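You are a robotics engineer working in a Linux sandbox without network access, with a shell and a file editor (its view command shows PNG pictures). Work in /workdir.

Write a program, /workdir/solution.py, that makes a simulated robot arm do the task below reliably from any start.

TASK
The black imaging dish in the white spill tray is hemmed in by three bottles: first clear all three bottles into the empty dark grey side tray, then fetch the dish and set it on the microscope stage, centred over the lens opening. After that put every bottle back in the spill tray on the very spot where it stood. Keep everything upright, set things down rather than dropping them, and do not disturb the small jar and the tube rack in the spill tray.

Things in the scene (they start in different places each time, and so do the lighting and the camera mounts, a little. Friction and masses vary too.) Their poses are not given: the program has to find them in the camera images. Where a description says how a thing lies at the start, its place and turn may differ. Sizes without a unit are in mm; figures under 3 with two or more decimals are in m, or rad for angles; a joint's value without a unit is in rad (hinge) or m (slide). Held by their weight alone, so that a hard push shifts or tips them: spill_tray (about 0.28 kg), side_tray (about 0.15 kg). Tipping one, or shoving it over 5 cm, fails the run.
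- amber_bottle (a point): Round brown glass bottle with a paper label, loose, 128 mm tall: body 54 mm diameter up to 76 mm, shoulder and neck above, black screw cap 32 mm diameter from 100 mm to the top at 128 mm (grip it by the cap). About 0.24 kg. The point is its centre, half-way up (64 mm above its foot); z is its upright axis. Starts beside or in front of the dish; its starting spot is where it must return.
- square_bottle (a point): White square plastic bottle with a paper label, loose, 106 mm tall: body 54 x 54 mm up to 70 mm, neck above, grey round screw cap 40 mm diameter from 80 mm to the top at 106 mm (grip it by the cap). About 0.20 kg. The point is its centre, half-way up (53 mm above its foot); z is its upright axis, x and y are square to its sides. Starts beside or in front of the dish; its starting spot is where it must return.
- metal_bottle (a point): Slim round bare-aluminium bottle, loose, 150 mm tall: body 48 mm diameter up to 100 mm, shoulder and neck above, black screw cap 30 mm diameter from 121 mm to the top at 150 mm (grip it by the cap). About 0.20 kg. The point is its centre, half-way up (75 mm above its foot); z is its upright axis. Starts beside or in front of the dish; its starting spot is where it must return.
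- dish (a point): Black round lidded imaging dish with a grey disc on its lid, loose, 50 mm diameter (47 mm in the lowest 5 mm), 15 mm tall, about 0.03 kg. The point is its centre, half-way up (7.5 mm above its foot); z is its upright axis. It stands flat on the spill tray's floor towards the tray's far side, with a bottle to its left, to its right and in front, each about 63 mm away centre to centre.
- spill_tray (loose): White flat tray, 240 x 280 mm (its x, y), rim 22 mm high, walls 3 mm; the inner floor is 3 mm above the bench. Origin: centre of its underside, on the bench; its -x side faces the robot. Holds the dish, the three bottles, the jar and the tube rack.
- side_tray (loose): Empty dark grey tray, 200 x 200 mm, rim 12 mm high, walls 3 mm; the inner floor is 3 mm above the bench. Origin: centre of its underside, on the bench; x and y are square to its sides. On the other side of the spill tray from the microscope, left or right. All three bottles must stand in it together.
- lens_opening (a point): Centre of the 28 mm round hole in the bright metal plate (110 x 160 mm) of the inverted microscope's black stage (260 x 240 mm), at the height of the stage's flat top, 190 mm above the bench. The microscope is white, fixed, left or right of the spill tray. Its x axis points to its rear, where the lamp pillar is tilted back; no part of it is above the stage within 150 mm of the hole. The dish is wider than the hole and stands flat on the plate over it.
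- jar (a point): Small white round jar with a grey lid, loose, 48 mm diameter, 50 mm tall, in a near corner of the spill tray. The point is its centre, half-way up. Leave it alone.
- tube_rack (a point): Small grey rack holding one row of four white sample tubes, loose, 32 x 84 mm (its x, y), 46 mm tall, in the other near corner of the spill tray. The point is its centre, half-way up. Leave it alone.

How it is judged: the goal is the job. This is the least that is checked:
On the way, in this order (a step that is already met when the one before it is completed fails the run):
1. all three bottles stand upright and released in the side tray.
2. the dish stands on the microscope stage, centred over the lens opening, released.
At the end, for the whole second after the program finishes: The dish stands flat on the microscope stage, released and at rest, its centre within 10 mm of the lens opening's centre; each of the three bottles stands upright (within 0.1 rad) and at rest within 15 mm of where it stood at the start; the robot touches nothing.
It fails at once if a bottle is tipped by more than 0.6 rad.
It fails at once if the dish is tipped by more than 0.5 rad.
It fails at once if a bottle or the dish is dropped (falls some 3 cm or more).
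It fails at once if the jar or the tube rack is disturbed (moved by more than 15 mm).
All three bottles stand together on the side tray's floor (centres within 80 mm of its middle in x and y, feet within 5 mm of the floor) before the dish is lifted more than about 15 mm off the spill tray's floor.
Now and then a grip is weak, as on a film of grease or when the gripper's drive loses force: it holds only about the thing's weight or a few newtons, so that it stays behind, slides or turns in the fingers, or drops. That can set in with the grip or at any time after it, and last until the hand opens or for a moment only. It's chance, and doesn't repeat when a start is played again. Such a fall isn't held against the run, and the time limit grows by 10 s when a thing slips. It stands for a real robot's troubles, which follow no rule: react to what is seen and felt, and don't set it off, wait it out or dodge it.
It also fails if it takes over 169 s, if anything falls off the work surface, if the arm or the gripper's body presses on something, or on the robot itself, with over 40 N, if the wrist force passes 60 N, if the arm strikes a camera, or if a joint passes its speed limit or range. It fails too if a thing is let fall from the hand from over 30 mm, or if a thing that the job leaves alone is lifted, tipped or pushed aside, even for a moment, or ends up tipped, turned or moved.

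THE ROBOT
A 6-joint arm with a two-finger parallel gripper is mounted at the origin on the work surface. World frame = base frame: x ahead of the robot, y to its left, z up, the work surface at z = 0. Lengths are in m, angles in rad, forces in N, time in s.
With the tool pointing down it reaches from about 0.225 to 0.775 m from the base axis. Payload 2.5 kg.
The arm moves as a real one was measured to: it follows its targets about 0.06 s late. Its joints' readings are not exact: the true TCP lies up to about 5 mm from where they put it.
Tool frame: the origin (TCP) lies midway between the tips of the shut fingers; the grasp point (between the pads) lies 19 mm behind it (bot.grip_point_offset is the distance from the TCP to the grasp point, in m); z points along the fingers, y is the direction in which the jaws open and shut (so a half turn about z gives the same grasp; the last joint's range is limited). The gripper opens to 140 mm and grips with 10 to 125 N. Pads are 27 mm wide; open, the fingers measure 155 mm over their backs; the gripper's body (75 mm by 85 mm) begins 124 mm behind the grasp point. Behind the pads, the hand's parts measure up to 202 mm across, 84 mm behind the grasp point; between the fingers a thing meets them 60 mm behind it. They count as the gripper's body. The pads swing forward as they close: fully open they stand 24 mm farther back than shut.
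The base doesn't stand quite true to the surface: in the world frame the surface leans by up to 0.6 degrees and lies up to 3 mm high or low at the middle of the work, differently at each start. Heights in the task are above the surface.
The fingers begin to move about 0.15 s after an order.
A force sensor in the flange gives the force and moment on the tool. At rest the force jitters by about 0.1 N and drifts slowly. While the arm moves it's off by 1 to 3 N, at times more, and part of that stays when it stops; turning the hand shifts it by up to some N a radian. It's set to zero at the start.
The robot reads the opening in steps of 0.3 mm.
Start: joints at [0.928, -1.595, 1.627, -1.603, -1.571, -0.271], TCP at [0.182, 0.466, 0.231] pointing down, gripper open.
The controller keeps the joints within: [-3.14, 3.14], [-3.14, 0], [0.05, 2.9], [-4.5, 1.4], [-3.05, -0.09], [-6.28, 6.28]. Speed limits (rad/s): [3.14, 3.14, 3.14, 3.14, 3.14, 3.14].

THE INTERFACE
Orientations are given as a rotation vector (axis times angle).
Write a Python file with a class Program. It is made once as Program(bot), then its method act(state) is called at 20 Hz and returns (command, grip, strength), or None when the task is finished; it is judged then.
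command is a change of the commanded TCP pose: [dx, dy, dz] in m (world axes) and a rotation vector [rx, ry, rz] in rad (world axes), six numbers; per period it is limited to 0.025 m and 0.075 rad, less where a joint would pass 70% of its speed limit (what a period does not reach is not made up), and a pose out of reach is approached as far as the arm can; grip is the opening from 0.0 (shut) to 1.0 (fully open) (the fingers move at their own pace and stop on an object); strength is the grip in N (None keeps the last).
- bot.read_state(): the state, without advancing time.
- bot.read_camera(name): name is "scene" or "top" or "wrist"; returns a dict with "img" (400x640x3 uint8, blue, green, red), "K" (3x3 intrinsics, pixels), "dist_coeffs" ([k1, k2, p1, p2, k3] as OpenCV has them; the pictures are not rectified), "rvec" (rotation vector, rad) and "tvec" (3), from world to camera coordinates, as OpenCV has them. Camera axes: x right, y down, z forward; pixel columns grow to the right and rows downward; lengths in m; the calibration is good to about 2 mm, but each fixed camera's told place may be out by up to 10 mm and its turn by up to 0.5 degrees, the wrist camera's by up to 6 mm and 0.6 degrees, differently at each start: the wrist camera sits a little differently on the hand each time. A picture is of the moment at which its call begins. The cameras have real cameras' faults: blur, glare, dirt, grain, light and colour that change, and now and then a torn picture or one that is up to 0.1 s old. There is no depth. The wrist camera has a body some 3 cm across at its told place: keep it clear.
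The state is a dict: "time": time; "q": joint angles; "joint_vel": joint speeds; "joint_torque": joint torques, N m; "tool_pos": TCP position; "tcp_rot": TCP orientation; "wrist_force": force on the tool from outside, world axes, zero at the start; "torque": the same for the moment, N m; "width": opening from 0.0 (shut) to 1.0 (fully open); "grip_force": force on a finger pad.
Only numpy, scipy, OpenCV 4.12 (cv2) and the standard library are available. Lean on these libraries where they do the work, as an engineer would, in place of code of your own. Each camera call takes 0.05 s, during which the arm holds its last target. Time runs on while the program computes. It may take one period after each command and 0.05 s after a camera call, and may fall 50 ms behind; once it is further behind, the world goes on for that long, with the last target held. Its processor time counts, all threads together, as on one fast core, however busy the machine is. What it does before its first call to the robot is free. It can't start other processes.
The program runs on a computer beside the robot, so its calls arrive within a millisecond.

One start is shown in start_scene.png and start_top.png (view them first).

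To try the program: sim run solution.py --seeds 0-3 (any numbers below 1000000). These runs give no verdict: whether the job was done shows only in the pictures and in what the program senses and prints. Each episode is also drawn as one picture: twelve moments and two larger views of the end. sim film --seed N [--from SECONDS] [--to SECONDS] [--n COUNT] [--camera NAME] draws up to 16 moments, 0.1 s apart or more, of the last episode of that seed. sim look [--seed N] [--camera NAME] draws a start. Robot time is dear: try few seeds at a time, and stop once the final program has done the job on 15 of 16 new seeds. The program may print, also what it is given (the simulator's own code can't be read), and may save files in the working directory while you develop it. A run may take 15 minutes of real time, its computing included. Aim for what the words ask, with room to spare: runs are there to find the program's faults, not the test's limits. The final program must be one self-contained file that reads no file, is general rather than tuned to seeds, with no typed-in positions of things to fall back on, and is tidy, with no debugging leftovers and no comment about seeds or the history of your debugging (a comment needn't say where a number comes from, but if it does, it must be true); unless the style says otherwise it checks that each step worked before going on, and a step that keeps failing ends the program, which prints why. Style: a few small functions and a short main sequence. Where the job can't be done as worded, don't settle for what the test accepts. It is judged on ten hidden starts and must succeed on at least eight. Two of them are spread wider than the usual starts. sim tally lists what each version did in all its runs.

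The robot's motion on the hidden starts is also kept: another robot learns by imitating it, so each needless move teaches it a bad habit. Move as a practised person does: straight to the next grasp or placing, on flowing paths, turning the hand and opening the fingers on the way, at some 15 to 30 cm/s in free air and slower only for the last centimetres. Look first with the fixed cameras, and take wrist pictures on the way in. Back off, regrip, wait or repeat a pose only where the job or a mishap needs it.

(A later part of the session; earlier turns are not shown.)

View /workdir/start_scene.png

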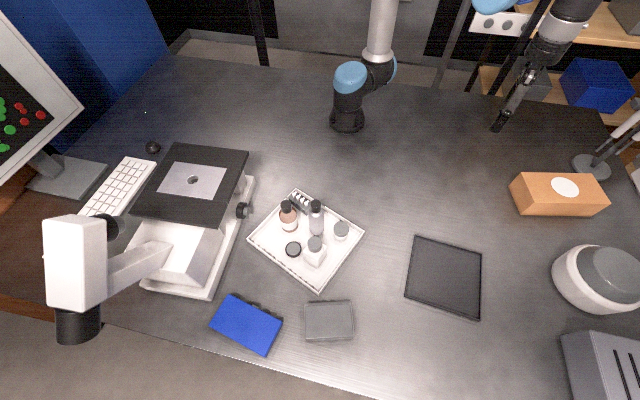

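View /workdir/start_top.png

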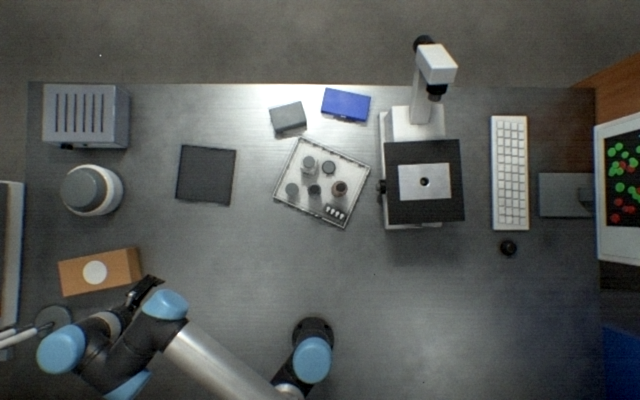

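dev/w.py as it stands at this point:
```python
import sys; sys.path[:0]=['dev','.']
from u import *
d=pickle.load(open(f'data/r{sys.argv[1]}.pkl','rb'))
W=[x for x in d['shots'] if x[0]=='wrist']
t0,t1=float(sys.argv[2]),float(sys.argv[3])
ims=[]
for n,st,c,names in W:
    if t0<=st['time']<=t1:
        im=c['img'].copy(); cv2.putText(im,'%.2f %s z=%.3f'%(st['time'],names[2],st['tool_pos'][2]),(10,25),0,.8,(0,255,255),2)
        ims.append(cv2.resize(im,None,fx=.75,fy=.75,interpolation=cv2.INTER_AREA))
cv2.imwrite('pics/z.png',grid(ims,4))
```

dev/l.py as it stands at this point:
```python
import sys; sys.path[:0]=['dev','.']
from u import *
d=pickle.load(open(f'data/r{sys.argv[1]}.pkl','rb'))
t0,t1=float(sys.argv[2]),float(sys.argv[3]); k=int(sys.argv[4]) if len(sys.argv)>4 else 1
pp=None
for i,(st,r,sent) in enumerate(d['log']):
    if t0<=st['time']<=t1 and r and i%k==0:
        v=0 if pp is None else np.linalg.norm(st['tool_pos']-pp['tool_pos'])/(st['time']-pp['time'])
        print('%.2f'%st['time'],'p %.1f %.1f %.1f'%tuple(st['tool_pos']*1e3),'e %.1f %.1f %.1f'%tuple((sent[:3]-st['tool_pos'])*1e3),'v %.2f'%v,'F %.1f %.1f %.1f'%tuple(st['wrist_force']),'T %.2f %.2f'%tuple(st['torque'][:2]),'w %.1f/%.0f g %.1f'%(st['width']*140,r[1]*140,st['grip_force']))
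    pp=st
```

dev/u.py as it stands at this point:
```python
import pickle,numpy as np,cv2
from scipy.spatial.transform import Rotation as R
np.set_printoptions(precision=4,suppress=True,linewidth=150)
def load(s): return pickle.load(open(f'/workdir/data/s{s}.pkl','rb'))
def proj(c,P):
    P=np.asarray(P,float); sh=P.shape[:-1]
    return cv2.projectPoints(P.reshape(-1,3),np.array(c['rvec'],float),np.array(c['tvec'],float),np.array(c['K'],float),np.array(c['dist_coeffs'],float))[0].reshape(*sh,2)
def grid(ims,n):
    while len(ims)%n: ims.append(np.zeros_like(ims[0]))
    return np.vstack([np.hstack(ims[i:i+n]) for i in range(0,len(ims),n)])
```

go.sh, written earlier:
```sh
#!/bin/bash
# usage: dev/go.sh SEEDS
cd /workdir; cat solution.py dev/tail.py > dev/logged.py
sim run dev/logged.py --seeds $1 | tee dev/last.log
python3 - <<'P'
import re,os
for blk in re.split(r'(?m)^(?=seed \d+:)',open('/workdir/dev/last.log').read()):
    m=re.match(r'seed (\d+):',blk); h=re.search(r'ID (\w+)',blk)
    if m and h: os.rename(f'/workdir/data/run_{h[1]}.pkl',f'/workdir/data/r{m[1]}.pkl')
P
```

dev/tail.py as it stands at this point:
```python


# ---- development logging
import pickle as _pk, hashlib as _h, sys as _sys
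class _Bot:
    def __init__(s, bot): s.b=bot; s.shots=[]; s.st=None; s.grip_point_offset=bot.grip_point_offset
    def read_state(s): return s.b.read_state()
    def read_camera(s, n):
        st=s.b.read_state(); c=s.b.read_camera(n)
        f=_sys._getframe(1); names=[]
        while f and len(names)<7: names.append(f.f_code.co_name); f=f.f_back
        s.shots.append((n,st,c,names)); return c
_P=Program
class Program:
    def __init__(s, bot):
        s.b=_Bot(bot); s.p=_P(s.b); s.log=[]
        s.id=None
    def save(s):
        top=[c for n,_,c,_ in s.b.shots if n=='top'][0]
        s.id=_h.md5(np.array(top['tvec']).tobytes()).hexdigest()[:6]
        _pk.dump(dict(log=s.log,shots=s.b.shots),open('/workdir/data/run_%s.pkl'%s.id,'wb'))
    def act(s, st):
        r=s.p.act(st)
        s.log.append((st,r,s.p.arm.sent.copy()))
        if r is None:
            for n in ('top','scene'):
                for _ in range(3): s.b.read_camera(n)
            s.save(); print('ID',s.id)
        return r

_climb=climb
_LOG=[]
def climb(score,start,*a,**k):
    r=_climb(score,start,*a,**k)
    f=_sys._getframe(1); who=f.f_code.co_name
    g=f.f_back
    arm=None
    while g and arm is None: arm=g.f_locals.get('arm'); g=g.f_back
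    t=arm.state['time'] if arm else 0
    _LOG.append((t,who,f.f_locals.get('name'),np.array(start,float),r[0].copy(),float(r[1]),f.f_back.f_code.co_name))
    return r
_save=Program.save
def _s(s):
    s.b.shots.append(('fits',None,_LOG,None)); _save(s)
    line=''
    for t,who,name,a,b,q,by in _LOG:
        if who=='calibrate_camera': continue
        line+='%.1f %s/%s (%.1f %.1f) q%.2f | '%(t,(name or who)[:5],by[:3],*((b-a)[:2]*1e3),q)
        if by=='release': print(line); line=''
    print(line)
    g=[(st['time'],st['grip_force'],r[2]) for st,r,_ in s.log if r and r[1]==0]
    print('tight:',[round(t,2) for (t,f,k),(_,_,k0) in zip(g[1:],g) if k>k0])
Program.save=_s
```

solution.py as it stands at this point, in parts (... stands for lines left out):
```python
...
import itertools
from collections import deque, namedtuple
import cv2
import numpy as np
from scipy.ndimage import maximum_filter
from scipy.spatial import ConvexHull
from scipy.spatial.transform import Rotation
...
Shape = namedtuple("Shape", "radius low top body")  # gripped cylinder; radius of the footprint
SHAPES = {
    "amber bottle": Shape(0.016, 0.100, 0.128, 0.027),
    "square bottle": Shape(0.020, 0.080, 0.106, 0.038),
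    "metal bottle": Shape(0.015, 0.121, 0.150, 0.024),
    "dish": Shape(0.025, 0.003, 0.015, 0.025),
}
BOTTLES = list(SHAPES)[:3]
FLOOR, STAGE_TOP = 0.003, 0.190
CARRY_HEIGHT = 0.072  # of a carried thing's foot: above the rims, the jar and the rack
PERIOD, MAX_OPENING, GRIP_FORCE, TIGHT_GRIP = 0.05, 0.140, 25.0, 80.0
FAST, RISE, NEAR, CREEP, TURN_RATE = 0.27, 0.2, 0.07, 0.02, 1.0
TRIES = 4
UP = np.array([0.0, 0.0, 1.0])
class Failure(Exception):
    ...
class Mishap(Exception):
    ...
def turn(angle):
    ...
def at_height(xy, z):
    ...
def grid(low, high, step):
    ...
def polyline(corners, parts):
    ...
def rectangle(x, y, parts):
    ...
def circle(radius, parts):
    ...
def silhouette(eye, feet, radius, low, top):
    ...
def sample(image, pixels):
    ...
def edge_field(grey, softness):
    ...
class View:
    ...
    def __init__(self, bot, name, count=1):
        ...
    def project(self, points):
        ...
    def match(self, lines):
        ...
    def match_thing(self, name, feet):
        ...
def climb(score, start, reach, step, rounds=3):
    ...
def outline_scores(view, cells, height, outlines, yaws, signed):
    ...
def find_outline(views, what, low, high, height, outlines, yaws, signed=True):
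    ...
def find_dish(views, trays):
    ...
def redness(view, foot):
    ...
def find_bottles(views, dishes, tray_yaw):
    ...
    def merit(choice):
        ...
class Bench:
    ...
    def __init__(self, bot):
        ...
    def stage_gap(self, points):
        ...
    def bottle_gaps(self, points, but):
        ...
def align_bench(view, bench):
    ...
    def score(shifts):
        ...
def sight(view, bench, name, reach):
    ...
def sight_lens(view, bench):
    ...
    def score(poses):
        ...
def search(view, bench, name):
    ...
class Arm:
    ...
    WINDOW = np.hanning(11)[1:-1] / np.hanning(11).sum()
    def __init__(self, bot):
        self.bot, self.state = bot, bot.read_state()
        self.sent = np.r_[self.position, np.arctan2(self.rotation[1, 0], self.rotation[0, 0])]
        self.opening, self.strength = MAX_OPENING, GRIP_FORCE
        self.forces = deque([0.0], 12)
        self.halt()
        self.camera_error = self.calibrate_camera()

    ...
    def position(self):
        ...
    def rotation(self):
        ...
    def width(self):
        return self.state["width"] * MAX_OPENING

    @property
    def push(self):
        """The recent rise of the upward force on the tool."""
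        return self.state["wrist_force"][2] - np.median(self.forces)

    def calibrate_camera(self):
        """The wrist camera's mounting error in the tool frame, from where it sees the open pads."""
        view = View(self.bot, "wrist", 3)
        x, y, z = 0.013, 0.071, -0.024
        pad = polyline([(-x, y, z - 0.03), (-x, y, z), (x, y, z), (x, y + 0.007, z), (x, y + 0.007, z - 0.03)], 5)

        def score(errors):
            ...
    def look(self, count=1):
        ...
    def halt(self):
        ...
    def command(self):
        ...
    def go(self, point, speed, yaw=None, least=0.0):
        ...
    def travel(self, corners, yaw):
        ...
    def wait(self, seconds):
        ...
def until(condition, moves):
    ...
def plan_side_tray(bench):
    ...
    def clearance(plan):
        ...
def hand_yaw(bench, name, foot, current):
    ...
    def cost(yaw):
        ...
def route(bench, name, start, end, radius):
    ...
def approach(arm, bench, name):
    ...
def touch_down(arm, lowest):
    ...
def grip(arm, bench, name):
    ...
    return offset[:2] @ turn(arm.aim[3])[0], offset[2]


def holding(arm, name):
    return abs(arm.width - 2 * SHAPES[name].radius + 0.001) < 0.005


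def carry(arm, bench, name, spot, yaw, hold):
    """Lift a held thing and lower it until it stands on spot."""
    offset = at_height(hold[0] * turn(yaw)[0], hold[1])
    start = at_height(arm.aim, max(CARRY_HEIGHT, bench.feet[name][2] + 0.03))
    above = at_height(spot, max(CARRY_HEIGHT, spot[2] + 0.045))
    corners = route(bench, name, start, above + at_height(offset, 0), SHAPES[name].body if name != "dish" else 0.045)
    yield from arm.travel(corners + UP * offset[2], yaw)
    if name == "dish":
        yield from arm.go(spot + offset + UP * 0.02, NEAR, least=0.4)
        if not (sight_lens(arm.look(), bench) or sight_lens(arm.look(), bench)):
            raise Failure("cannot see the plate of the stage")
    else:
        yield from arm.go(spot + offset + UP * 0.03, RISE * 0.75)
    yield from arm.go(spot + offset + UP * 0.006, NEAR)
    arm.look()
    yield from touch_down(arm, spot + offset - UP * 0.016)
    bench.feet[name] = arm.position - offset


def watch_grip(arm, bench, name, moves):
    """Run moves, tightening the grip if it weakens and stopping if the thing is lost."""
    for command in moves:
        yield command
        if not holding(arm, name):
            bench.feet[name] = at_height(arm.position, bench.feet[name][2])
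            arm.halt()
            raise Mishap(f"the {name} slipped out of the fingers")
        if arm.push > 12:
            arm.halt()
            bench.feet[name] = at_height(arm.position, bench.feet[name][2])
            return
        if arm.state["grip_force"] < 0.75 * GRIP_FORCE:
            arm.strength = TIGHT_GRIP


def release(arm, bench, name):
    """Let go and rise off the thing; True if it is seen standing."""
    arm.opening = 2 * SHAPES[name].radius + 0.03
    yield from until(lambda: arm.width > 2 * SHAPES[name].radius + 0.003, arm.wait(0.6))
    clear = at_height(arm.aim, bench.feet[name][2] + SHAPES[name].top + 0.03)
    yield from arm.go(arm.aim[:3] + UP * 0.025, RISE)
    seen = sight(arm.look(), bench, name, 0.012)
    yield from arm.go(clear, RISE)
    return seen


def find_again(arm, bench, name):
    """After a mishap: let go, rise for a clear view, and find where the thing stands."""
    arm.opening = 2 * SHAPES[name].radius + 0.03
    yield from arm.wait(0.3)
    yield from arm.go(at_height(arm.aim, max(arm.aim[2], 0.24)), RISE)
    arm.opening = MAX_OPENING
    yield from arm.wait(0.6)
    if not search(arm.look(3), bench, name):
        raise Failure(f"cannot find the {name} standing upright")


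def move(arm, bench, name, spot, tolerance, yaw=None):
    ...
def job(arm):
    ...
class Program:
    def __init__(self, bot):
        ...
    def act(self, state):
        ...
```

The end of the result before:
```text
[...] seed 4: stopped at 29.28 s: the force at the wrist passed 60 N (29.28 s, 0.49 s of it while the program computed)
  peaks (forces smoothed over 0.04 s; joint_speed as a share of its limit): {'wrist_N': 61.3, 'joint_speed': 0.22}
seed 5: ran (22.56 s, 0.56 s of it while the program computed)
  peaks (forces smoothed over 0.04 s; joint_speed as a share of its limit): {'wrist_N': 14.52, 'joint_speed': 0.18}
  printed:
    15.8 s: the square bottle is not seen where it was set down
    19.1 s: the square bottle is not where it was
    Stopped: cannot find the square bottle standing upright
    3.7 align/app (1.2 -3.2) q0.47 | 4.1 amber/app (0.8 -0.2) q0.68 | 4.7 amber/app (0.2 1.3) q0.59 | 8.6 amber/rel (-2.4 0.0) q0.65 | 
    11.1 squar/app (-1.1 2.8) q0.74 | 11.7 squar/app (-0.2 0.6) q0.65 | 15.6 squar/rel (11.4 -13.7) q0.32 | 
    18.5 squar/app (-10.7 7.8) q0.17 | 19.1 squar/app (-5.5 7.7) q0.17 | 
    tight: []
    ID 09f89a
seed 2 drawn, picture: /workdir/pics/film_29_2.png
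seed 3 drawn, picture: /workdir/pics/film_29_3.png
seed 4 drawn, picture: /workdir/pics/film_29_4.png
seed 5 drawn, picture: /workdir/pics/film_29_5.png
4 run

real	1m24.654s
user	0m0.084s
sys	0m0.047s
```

```bash
cd /workdir; python3 dev/w.py 3 11 28; cp pics/z.png pics/z2.png; python3 dev/w.py 5 3 23; python3 dev/l.py 5 14 16.5
```

View /workdir/pics/z2.png

View /workdir/pics/z.png

View /workdir/pics/film_29_4.png

```text
14.01 p 426.3 341.9 153.9 e -11.9 26.1 0.2 v 0.27 F 0.9 0.4 -2.0 T -0.01 -0.08 w 38.4/0 g 25.8
14.06 p 420.7 354.2 153.9 e -11.9 26.1 0.2 v 0.27 F -0.1 -1.1 -3.9 T -0.06 -0.03 w 38.4/0 g 25.8
14.11 p 415.1 366.4 153.9 e -11.9 26.1 0.2 v 0.27 F -1.1 -0.1 -2.2 T -0.06 -0.03 w 38.4/0 g 25.8
14.16 p 409.4 378.7 153.9 e -11.9 26.1 0.2 v 0.27 F -1.4 -0.6 -2.2 T -0.03 -0.08 w 38.4/0 g 25.8
14.21 p 403.8 390.9 153.9 e -11.9 26.1 0.2 v 0.27 F 1.3 0.7 -1.8 T -0.06 -0.08 w 38.4/0 g 25.8
14.26 p 398.2 403.2 153.9 e -11.8 25.9 0.0 v 0.27 F 1.5 -0.4 -3.8 T -0.04 -0.07 w 38.4/0 g 25.8
14.31 p 392.6 415.4 153.9 e -11.3 24.8 -0.6 v 0.27 F 1.3 0.8 -2.3 T 0.02 -0.04 w 38.4/0 g 25.8
14.36 p 387.1 427.4 153.7 e -10.2 22.4 -2.2 v 0.26 F 1.0 -0.4 -2.4 T 0.05 0.00 w 38.4/0 g 25.8
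14.41 p 382.0 438.7 153.1 e -8.5 18.5 -4.7 v 0.25 F 1.3 0.2 -0.9 T 0.14 0.05 w 38.4/0 g 25.8
14.46 p 377.5 448.4 151.5 e -6.3 13.7 -7.7 v 0.22 F 0.3 0.3 -1.0 T 0.21 0.10 w 38.4/0 g 25.8
14.51 p 374.0 456.1 148.6 e -4.0 8.7 -10.8 v 0.18 F 0.0 1.5 -1.1 T 0.28 0.09 w 38.4/0 g 25.8
14.56 p 371.6 461.4 144.1 e -2.0 4.5 -13.1 v 0.15 F -0.1 0.7 -0.1 T 0.29 0.11 w 38.4/0 g 25.8
14.61 p 370.1 464.4 138.3 e -0.7 1.7 -14.0 v 0.13 F 0.9 1.2 -1.1 T 0.24 0.02 w 38.4/0 g 25.8
14.66 p 369.4 465.8 131.7 e -0.0 0.3 -13.4 v 0.13 F 0.0 0.6 -1.3 T 0.11 0.05 w 38.4/0 g 25.8
14.71 p 369.2 466.1 125.1 e 0.2 -0.0 -12.0 v 0.13 F 0.6 -0.1 -1.8 T -0.03 0.02 w 38.4/0 g 25.8
14.76 p 369.1 466.1 118.9 e 0.3 0.0 -10.1 v 0.12 F 0.8 -0.2 -1.5 T -0.06 0.02 w 38.4/0 g 25.8
14.81 p 369.1 466.0 113.5 e 0.3 0.1 -8.6 v 0.11 F -0.5 -1.3 -2.4 T -0.03 0.03 w 38.4/0 g 25.8
14.86 p 369.2 465.9 109.0 e 0.2 0.2 -7.5 v 0.09 F 1.1 -0.5 -2.2 T 0.01 -0.03 w 38.4/0 g 25.8
14.96 p 369.1 465.9 103.9 e 0.3 0.2 -5.7 v 0.05 F 0.1 -0.3 -0.2 T -0.06 0.06 w 38.4/0 g 25.8
15.01 p 369.4 466.1 101.6 e 0.0 0.0 -6.3 v 0.05 F 0.6 0.2 -0.9 T -0.02 -0.03 w 38.4/0 g 25.8
15.06 p 369.3 466.0 98.5 e 0.1 0.1 -5.6 v 0.06 F -0.0 0.6 -2.3 T -0.02 0.00 w 38.4/0 g 25.8
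15.11 p 369.3 466.0 95.5 e 0.1 0.1 -4.6 v 0.06 F -0.5 -0.1 -3.2 T -0.03 -0.01 w 38.4/0 g 25.8
15.16 p 369.2 466.0 93.0 e 0.2 0.1 -3.6 v 0.05 F 0.4 0.3 -2.7 T 0.02 -0.05 w 38.4/0 g 25.8
15.21 p 369.2 466.0 90.9 e 0.2 0.1 -2.8 v 0.04 F -1.0 -0.5 -2.6 T -0.02 0.03 w 38.4/0 g 25.8
15.26 p 369.2 466.0 89.3 e -0.0 -0.0 -0.0 v 0.03 F -2.8 -1.9 6.9 T -0.70 0.77 w 38.4/70 g 26.8
15.31 p 369.4 466.2 89.1 e -0.2 -0.2 0.2 v 0.01 F -1.6 -1.9 8.8 T -0.62 0.54 w 38.4/70 g 26.7
15.36 p 369.3 466.0 89.3 e -0.1 -0.0 0.0 v 0.01 F 0.8 -0.3 -1.5 T 0.02 -0.17 w 38.4/70 g 25.9
15.41 p 369.3 466.0 89.3 e -0.0 -0.0 -0.0 v 0.00 F 0.7 -0.4 -1.3 T 0.02 -0.23 w 38.4/70 g 25.9
15.46 p 369.2 465.9 89.3 e 0.0 0.0 0.2 v 0.00 F 0.5 -0.2 -0.0 T -0.01 -0.05 w 48.2/70 g 0.0
15.51 p 369.2 465.9 89.3 e 0.0 0.0 0.9 v 0.00 F 0.6 -0.3 -0.4 T -0.02 -0.04 w 60.6/70 g 0.0
15.56 p 369.2 465.9 89.5 e 0.1 0.0 2.5 v 0.00 F 0.3 -0.1 -0.6 T -0.02 -0.04 w 69.3/70 g 0.0
15.61 p 369.2 465.9 90.2 e 0.1 0.1 5.2 v 0.01 F 0.1 0.0 -1.3 T 0.01 -0.05 w 69.9/70 g 0.0
15.71 p 369.2 465.9 92.5 e 0.0 0.0 8.0 v 0.02 F 0.4 -0.9 -2.1 T -0.04 -0.01 w 69.9/70 g 0.0
15.76 p 369.0 465.8 95.0 e 0.2 0.2 12.3 v 0.05 F 0.2 0.0 -2.2 T -0.04 -0.05 w 69.9/70 g 0.0
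15.81 p 369.0 465.8 99.8 e 0.2 0.2 15.4 v 0.10 F 0.8 -0.4 -1.8 T 0.02 -0.07 w 69.9/70 g 0.0
15.86 p 369.1 465.8 106.3 e 0.2 0.2 17.0 v 0.13 F 0.9 -1.2 -1.0 T 0.01 0.03 w 69.9/70 g 0.0
15.91 p 369.1 465.9 114.0 e 0.1 0.1 16.5 v 0.15 F -1.0 -1.2 -0.5 T -0.05 0.01 w 69.9/70 g 0.0
15.96 p 369.2 466.0 122.1 e 0.0 0.0 14.1 v 0.16 F 0.1 -0.6 -0.8 T -0.05 -0.10 w 69.9/70 g 0.0
16.01 p 369.3 466.0 129.5 e -0.1 -0.1 10.6 v 0.15 F -0.4 -1.0 0.8 T -0.05 0.01 w 69.9/70 g 0.0
16.06 p 369.4 466.1 135.5 e -0.2 -0.1 6.7 v 0.12 F 0.2 -1.5 1.2 T -0.05 -0.03 w 69.9/70 g 0.0
16.11 p 369.4 466.1 139.6 e -0.2 -0.2 3.6 v 0.08 F -0.0 -0.1 1.0 T -0.01 -0.02 w 69.9/70 g 0.0
16.16 p 369.4 466.1 142.1 e -0.2 -0.2 2.2 v 0.05 F 0.5 -1.7 0.2 T -0.09 -0.05 w 69.9/70 g 0.0
16.21 p 369.4 466.1 143.3 e -0.1 -0.1 3.0 v 0.03 F 1.0 -0.9 -0.2 T -0.03 -0.07 w 69.9/70 g 0.0
16.26 p 369.2 466.0 144.4 e -0.0 -0.0 5.9 v 0.02 F 1.3 -0.9 -1.3 T -0.05 -0.08 w 69.9/70 g 0.0
16.31 p 369.1 465.9 146.3 e 0.1 0.1 9.8 v 0.04 F 0.9 -0.8 -1.1 T -0.03 -0.04 w 69.9/70 g 0.0
16.36 p 369.1 465.8 149.8 e 0.2 0.1 13.8 v 0.07 F 0.3 -0.7 -1.1 T -0.05 -0.05 w 69.9/70 g 0.0
16.41 p 369.0 465.8 155.3 e 0.2 0.2 17.2 v 0.11 F 0.1 -1.2 -0.6 T -0.03 -0.01 w 69.9/70 g 0.0
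16.46 p 369.1 465.8 162.5 e 0.2 0.1 19.4 v 0.15 F 2.4 -0.1 -1.0 T -0.05 -0.04 w 69.9/70 g 0.0
```

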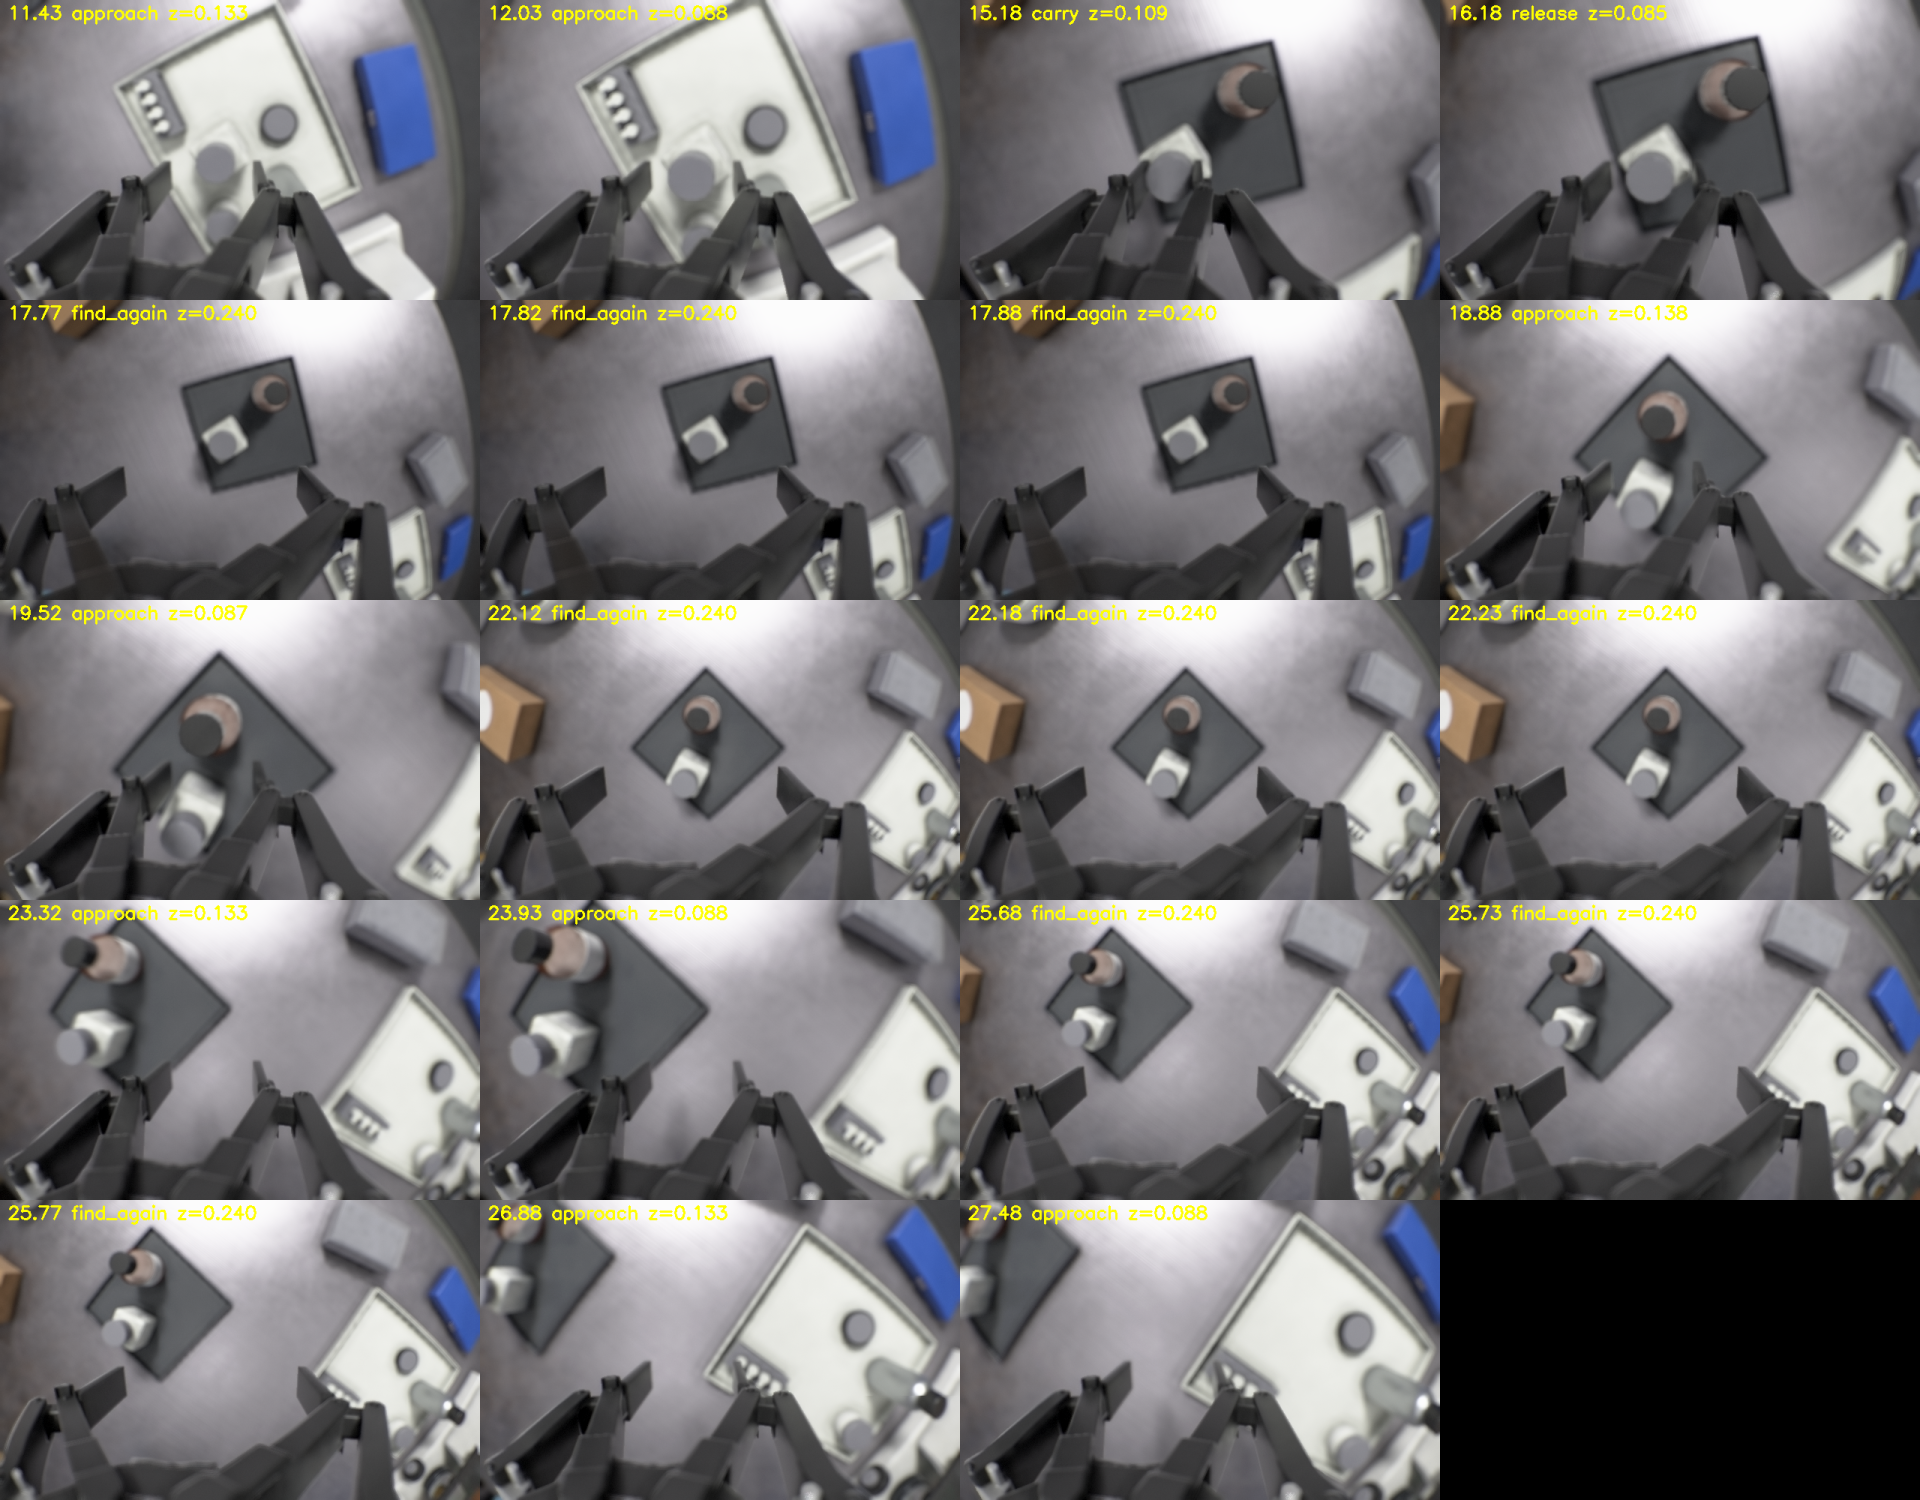

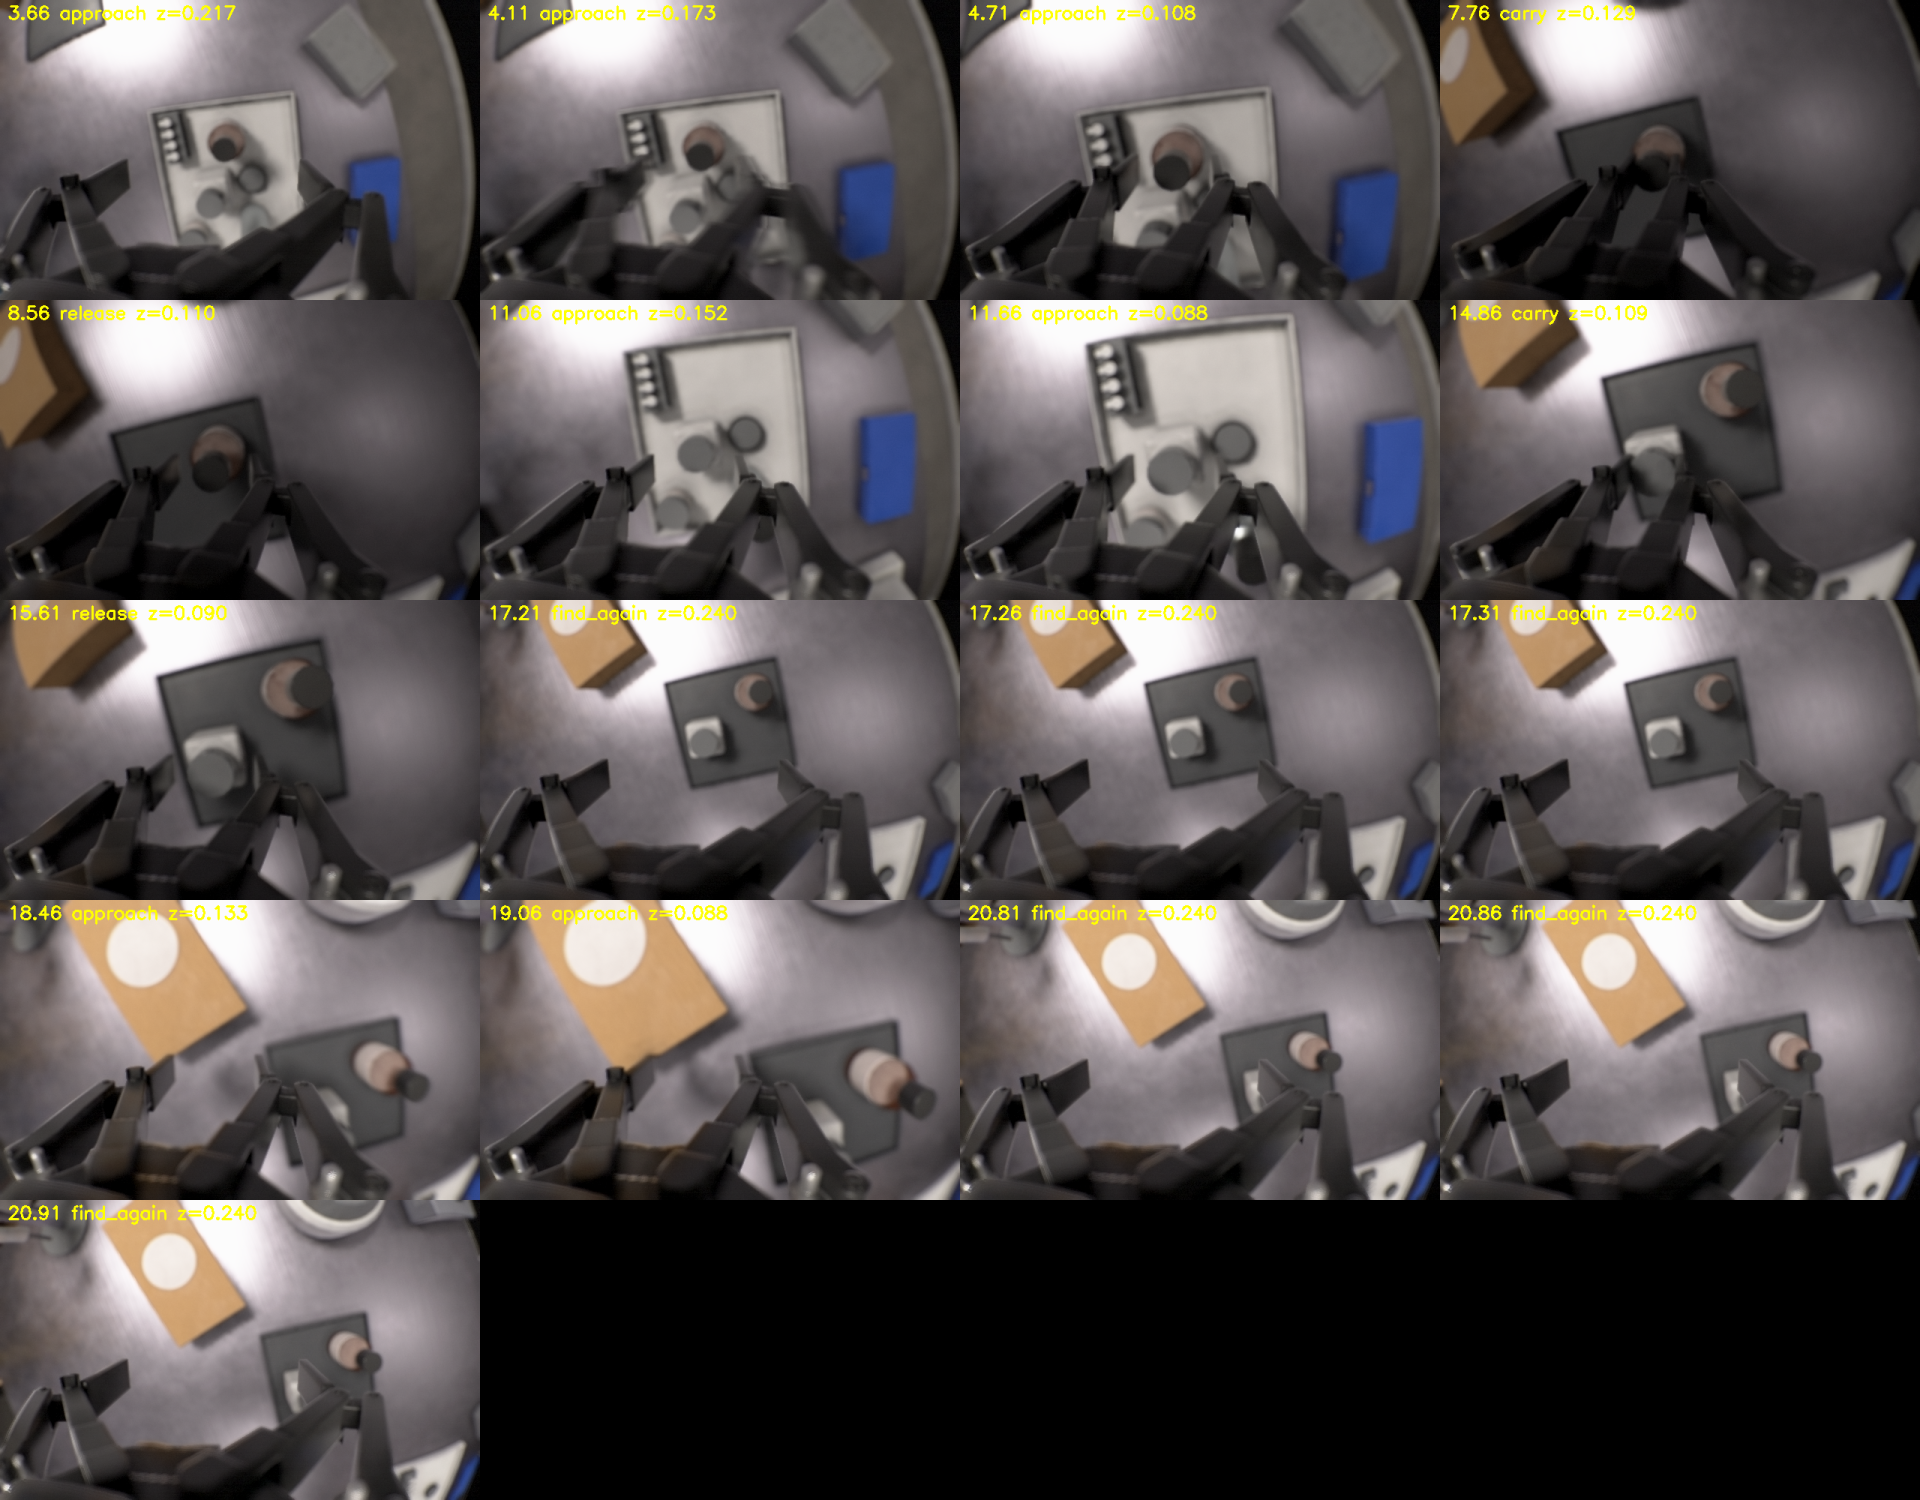

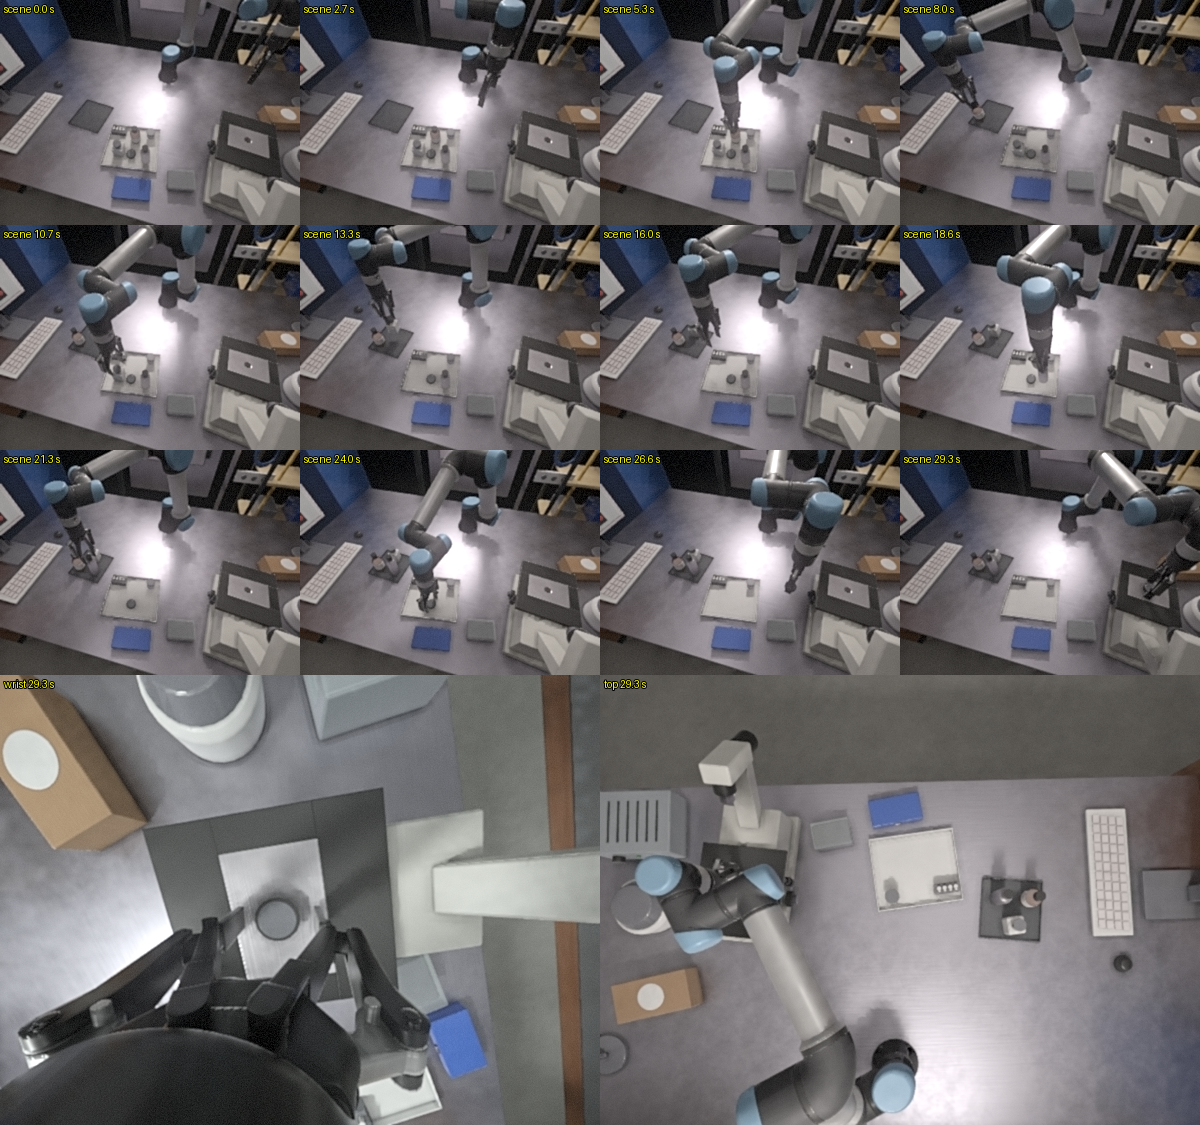

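```bash
cd /workdir; python3 - <<'E'
s=open('solution.py').read()
a=s.index('def carry(');b=s.index('def find_again')
s=s[:a]+'''def carry(arm, bench, name, spot, yaw, hold):
    """Lift a held thing and lower it until it stands on spot."""
    offset = at_height(hold[0] * turn(yaw)[0], hold[1])
    start = at_height(arm.aim, max(CARRY_HEIGHT, bench.feet[name][2] + 0.03))
    above = at_height(spot + offset, max(CARRY_HEIGHT, spot[2] + 0.045))
    corners = route(bench, name, start, above, SHAPES[name].body if name != "dish" else 0.045)
    yield from arm.travel(corners + UP * offset[2], yaw)
    if name == "dish":
        yield from arm.go(spot + offset + UP * 0.02, NEAR, least=0.4)
        if not (sight_lens(arm.look(), bench) or sight_lens(arm.look(), bench)):
            raise Failure("cannot see the plate of the stage")
    else:
        yield from arm.go(spot + offset + UP * 0.035, RISE * 0.75)
    if (yield from until(lambda: arm.push > 6, arm.go(spot + offset + UP * 0.008, NEAR))):
        arm.halt()
    yield from touch_down(arm, spot + offset - UP * 0.016)
    bench.feet[name] = at_height(arm.position - offset, np.clip(arm.position[2] - offset[2], spot[2] - 0.007, spot[2] + 0.007))


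def watch_grip(arm, bench, name, moves):
    """Run moves, tightening the grip if it weakens and stopping if the thing is lost."""
    for command in moves:
        yield command
        if not holding(arm, name):
            bench.feet[name] = at_height(arm.position, bench.feet[name][2])
            arm.halt()
            raise Mishap(f"the {name} slipped out of the fingers")
        if arm.state["grip_force"] < 0.75 * GRIP_FORCE:
            arm.strength = TIGHT_GRIP


def release(arm, bench, name):
    """Let go and rise off the thing; True if it is seen standing."""
    arm.opening = 2 * SHAPES[name].radius + 0.03
    yield from until(lambda: arm.width > 2 * SHAPES[name].radius + 0.003, arm.wait(0.6))
    yield from arm.go(arm.aim[:3] + UP * 0.01, RISE)
    seen = sight(arm.look(), bench, name, 0.012)
    yield from arm.go(arm.aim[:3] + UP * (SHAPES[name].top - SHAPES[name].low + 0.018), RISE)
    return seen


'''+s[b:]
open('solution.py','w').write(s)
E
cat > dev/tail.py <<'E'


# ---- development logging
import pickle as _pk, hashlib as _h, sys as _sys
_F=[]; _pend=[]; _BENCH=[]
def _rec(*x):
    _pend.append(x)
    if _F:
        for r in _pend: _pk.dump(r,_F[0])
        _F[0].flush(); _pend.clear()
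class _Bot:
    def __init__(s, bot): s.b=bot
    def read_state(s): return s.b.read_state()
    def read_camera(s, n):
        st=s.b.read_state(); c=s.b.read_camera(n)
        if n=='top' and not _F:
            i=_h.md5(np.array(c['tvec']).tobytes()).hexdigest()[:6]; print('ID',i)
            _F.append(open('/workdir/data/run_%s.pkl'%i,'wb'))
        f=_sys._getframe(1); names=[]
        while f and len(names)<7: names.append(f.f_code.co_name); f=f.f_back
        _rec('shot',n,st,c,names); return c
_init=Bench.__init__
def _bi(s,*a): _init(s,*a); _BENCH.append(s)
Bench.__init__=_bi
_climb=climb
def climb(score,start,*a,**k):
    r=_climb(score,start,*a,**k); f=_sys._getframe(1)
    _rec('fit',_T[0],f.f_code.co_name,f.f_locals.get('name'),np.array(start,float),r[0].copy(),float(r[1]),f.f_back.f_code.co_name)
    return r
_T=[0]
_P=Program
class Program:
    def __init__(s, bot):
        s.b=_Bot(bot); s.p=_P(s.b)
    def act(s, st):
        _T[0]=st['time']
        r=s.p.act(st); b=_BENCH[0] if _BENCH else None
        _rec('log',st,r,s.p.arm.sent.copy(),b and {k:v.copy() for k,v in dict(b.feet,lens=b.lens,side=b.side).items()})
        if r is None:
            for n in ('top','scene'):
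                for _ in range(3): s.b.read_camera(n)
        return r
E
cat > dev/extra.py <<'E'

# ---- data gathering only: a still picture from above after each release, no retries on sightings
_sight=sight
def sight(view,bench,name,reach):
    old=bench.feet[name].copy(); _sight(view,bench,name,reach)
    if old[1]*0+abs(old[1]-bench.side[1])<.1 or reach>.01: bench.feet[name]=old
    return True
_release=release
def release(arm,bench,name):
    yield from _release(arm,bench,name)
    yield from arm.go(at_height(arm.aim,.25),RISE); arm.opening=MAX_OPENING
    yield from arm.go(at_height(arm.aim[:2]-.06*turn(arm.aim[3])[0],.25+.1*(name=='dish')),RISE)
    yield from arm.wait(.5); arm.look()
    return True
E
cat >> dev/u.py <<'E'
def run(s):
    f=open(f'/workdir/data/r{s}.pkl','rb'); d=dict(log=[],shots=[],fits=[],bel=[])
    while True:
        try: r=pickle.load(f)
        except Exception: break
        if isinstance(r,dict): return r
        if r[0]=='log': d['log'].append(r[1:4]); d['bel'].append(r[4])
        elif r[0]=='shot': d['shots'].append(r[1:])
        else: d['fits'].append(r[1:])
    return d
E
sed -i "s/^d=pickle.load.*/d=run(sys.argv[1])/" dev/w.py dev/l.py
cat > dev/f.py <<'E'
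import sys; sys.path[:0]=['dev','.']
from u import *
for s in sys.argv[1:]:
    d=run(s); line=''; print('seed',s)
    for t,who,name,a,b,q,by in d['fits']:
        if who=='calibrate_camera': continue
        line+='%.1f %s/%s (%.1f %.1f) q%.2f | '%(t,(name or who)[:7],by[:3],*((b-a)[:2]*1e3),q)
        if by=='release': print('  ',line); line=''
    if line: print('  ',line)
    g=[(st['time'],st['grip_force'],r[2]) for st,r,_ in d['log'] if r and r[1]==0]
    print('   tight:',[round(t,2) for (t,f,k),(_,_,k0) in zip(g[1:],g) if k>k0])
E
sed -i 's#cat solution.py dev/tail.py#cat solution.py dev/tail.py $2#' dev/go.sh
mv data/r3.pkl data/r1003.pkl; mv data/r5.pkl data/r1005.pkl
time dev/go.sh 6-9 dev/extra.py; python3 dev/f.py 6 7 8 9
```

```text
seed 6: ran (61.29 s, 0.49 s of it while the program computed)
  peaks (forces smoothed over 0.04 s; joint_speed as a share of its limit): {'wrist_N': 21.32, 'joint_speed': 0.25}
  printed:
    ID 313577
seed 7: ran (60.89 s, 0.49 s of it while the program computed)
  peaks (forces smoothed over 0.04 s; joint_speed as a share of its limit): {'wrist_N': 32.49, 'joint_speed': 0.3}
  printed:
    ID 67d2b9
seed 8: ran (63.38 s, 0.47 s of it while the program computed)
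  peaks (forces smoothed over 0.04 s; joint_speed as a share of its limit): {'wrist_N': 22.95, 'joint_speed': 0.33}
  printed:
    ID 50b112
seed 9: ran (64.23 s, 0.58 s of it while the program computed)
  peaks (forces smoothed over 0.04 s; joint_speed as a share of its limit): {'wrist_N': 16.43, 'joint_speed': 0.43}
  printed:
    ID f90423
seed 6 drawn, picture: /workdir/pics/film_33_6.png
seed 7 drawn, picture: /workdir/pics/film_33_7.png
seed 8 drawn, picture: /workdir/pics/film_33_8.png
seed 9 drawn, picture: /workdir/pics/film_33_9.png
4 run
seed 6
   4.5 align_b/app (-3.2 -4.0) q0.64 | 4.9 amber b/sig (5.1 5.1) q0.57 | 5.5 amber b/sig (-7.7 -7.2) q0.56 | 9.4 amber b/sig (3.9 5.1) q0.64 | 13.3 square /sig (-3.1 -5.8) q0.53 | 13.9 square /sig (-1.3 0.0) q0.50 | 17.5 square /sig (4.5 7.3) q0.35 | 21.1 metal b/sig (2.8 2.3) q0.67 | 21.7 metal b/sig (-7.0 -7.7) q0.63 | 25.5 metal b/sig (6.3 6.9) q0.60 | 28.9 dish/sig (-0.8 0.0) q0.70 | 30.3 dish/sig (0.6 0.3) q0.66 | 33.5 sight_l/car (8.8 3.7) q0.72 | 34.5 dish/sig (0.0 0.2) q0.55 | 38.6 metal b/sig (4.1 6.2) q0.73 | 39.2 metal b/sig (3.7 6.6) q0.67 | 42.7 metal b/sig (-0.6 0.2) q0.64 | 45.7 square /sig (4.9 6.9) q0.58 | 46.3 square /sig (4.7 7.7) q0.41 | 49.9 square /sig (-1.1 0.0) q0.51 | 53.5 amber b/sig (2.4 3.1) q0.70 | 54.1 amber b/sig (3.9 5.3) q0.63 | 57.6 amber b/sig (5.6 7.1) q0.42 | 
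   tight: []
seed 7
   3.3 align_b/app (4.0 -7.2) q0.53 | 3.8 amber b/sig (0.9 1.3) q0.71 | 4.4 amber b/sig (-0.6 0.9) q0.66 | 7.8 amber b/sig (-1.3 -0.6) q0.82 | 11.3 square /sig (2.6 6.6) q0.72 | 11.9 square /sig (-0.9 -0.9) q0.52 | 15.4 square /sig (-3.0 1.3) q0.48 | 18.9 metal b/sig (0.2 5.3) q0.70 | 19.5 metal b/sig (-0.2 -0.2) q0.61 | 23.1 metal b/sig (-0.4 -0.4) q0.71 | 26.2 dish/sig (-1.9 1.7) q0.77 | 27.6 dish/sig (0.6 0.9) q0.65 | 30.4 sight_l/car (-6.0 5.1) q0.80 | 31.7 dish/sig (-0.7 -1.1) q0.64 | 36.4 metal b/sig (0.0 -0.6) q0.70 | 37.0 metal b/sig (0.4 1.3) q0.68 | 40.9 metal b/sig (-2.3 0.6) q0.55 | 44.6 square /sig (-3.9 -0.3) q0.56 | 45.2 square /sig (-2.3 1.3) q0.47 | 48.9 square /sig (-0.4 0.0) q0.46 | 52.9 amber b/sig (-1.3 -1.1) q0.68 | 53.5 amber b/sig (-1.3 -0.4) q0.70 | 57.2 amber b/sig (-1.1 0.0) q0.73 | 
   tight: [28.24]
seed 8
   4.1 align_b/app (-4.0 -1.2) q0.63 | 4.6 metal b/sig (0.9 -0.8) q0.79 | 5.2 metal b/sig (2.2 3.4) q0.56 | 8.8 metal b/sig (-1.7 -2.8) q0.58 | 12.6 amber b/sig (-0.2 0.4) q0.77 | 13.2 amber b/sig (-0.2 0.4) q0.70 | 17.0 amber b/sig (1.1 -0.2) q0.73 | 21.0 square /sig (-3.2 -0.9) q0.53 | 21.6 square /sig (-1.7 -2.4) q0.31 | 25.4 square /sig (3.0 3.2) q0.19 | 29.1 dish/sig (-1.5 1.5) q0.77 | 30.6 dish/sig (-0.4 0.5) q0.65 | 33.7 sight_l/car (-3.2 6.0) q0.67 | 34.8 dish/sig (0.4 -0.9) q0.57 | 39.5 square /sig (2.1 0.2) q0.45 | 40.1 square /sig (2.9 2.6) q0.15 | 43.9 square /sig (-0.5 -1.9) q0.42 | 47.6 amber b/sig (0.7 -0.8) q0.75 | 48.2 amber b/sig (1.1 0.0) q0.74 | 52.0 amber b/sig (-0.4 0.0) q0.71 | 55.5 metal b/sig (-0.8 -3.6) q0.68 | 56.1 metal b/sig (-0.6 -3.0) q0.56 | 59.8 metal b/sig (2.4 1.7) q0.55 | 
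   tight: []
seed 9
   4.1 align_b/app (0.0 -8.8) q0.58 | 4.6 amber b/sig (-5.8 -5.4) q0.50 | 5.2 amber b/sig (0.2 1.1) q0.47 | 9.2 amber b/sig (2.6 2.6) q0.55 | 12.6 metal b/sig (1.7 0.2) q0.68 | 13.2 metal b/sig (-0.7 0.0) q0.60 | 17.1 metal b/sig (-1.5 -0.6) q0.48 | 20.7 square /sig (-2.2 0.9) q0.70 | 21.3 square /sig (0.0 0.6) q0.62 | 25.3 square /sig (1.9 -2.3) q0.34 | 28.8 dish/sig (0.2 2.1) q0.80 | 30.3 dish/sig (-0.4 -0.4) q0.66 | 33.1 sight_l/car (-4.0 -2.0) q0.69 | 34.1 dish/sig (0.2 0.6) q0.73 | 39.1 square /sig (0.9 -2.1) q0.41 | 39.7 square /sig (1.5 -1.1) q0.32 | 43.6 square /sig (0.6 -0.6) q0.61 | 47.7 metal b/sig (-6.0 -4.1) q0.57 | 48.3 metal b/sig (-5.3 -3.4) q0.52 | 52.2 metal b/sig (1.3 0.0) q0.41 | 56.0 amber b/sig (1.7 1.7) q0.51 | 56.6 amber b/sig (2.2 2.4) q0.54 | 60.5 amber b/sig (2.3 3.0) q0.49 | 
   tight: []

real	2m16.443s
user	0m0.095s
sys	0m0.038s
```

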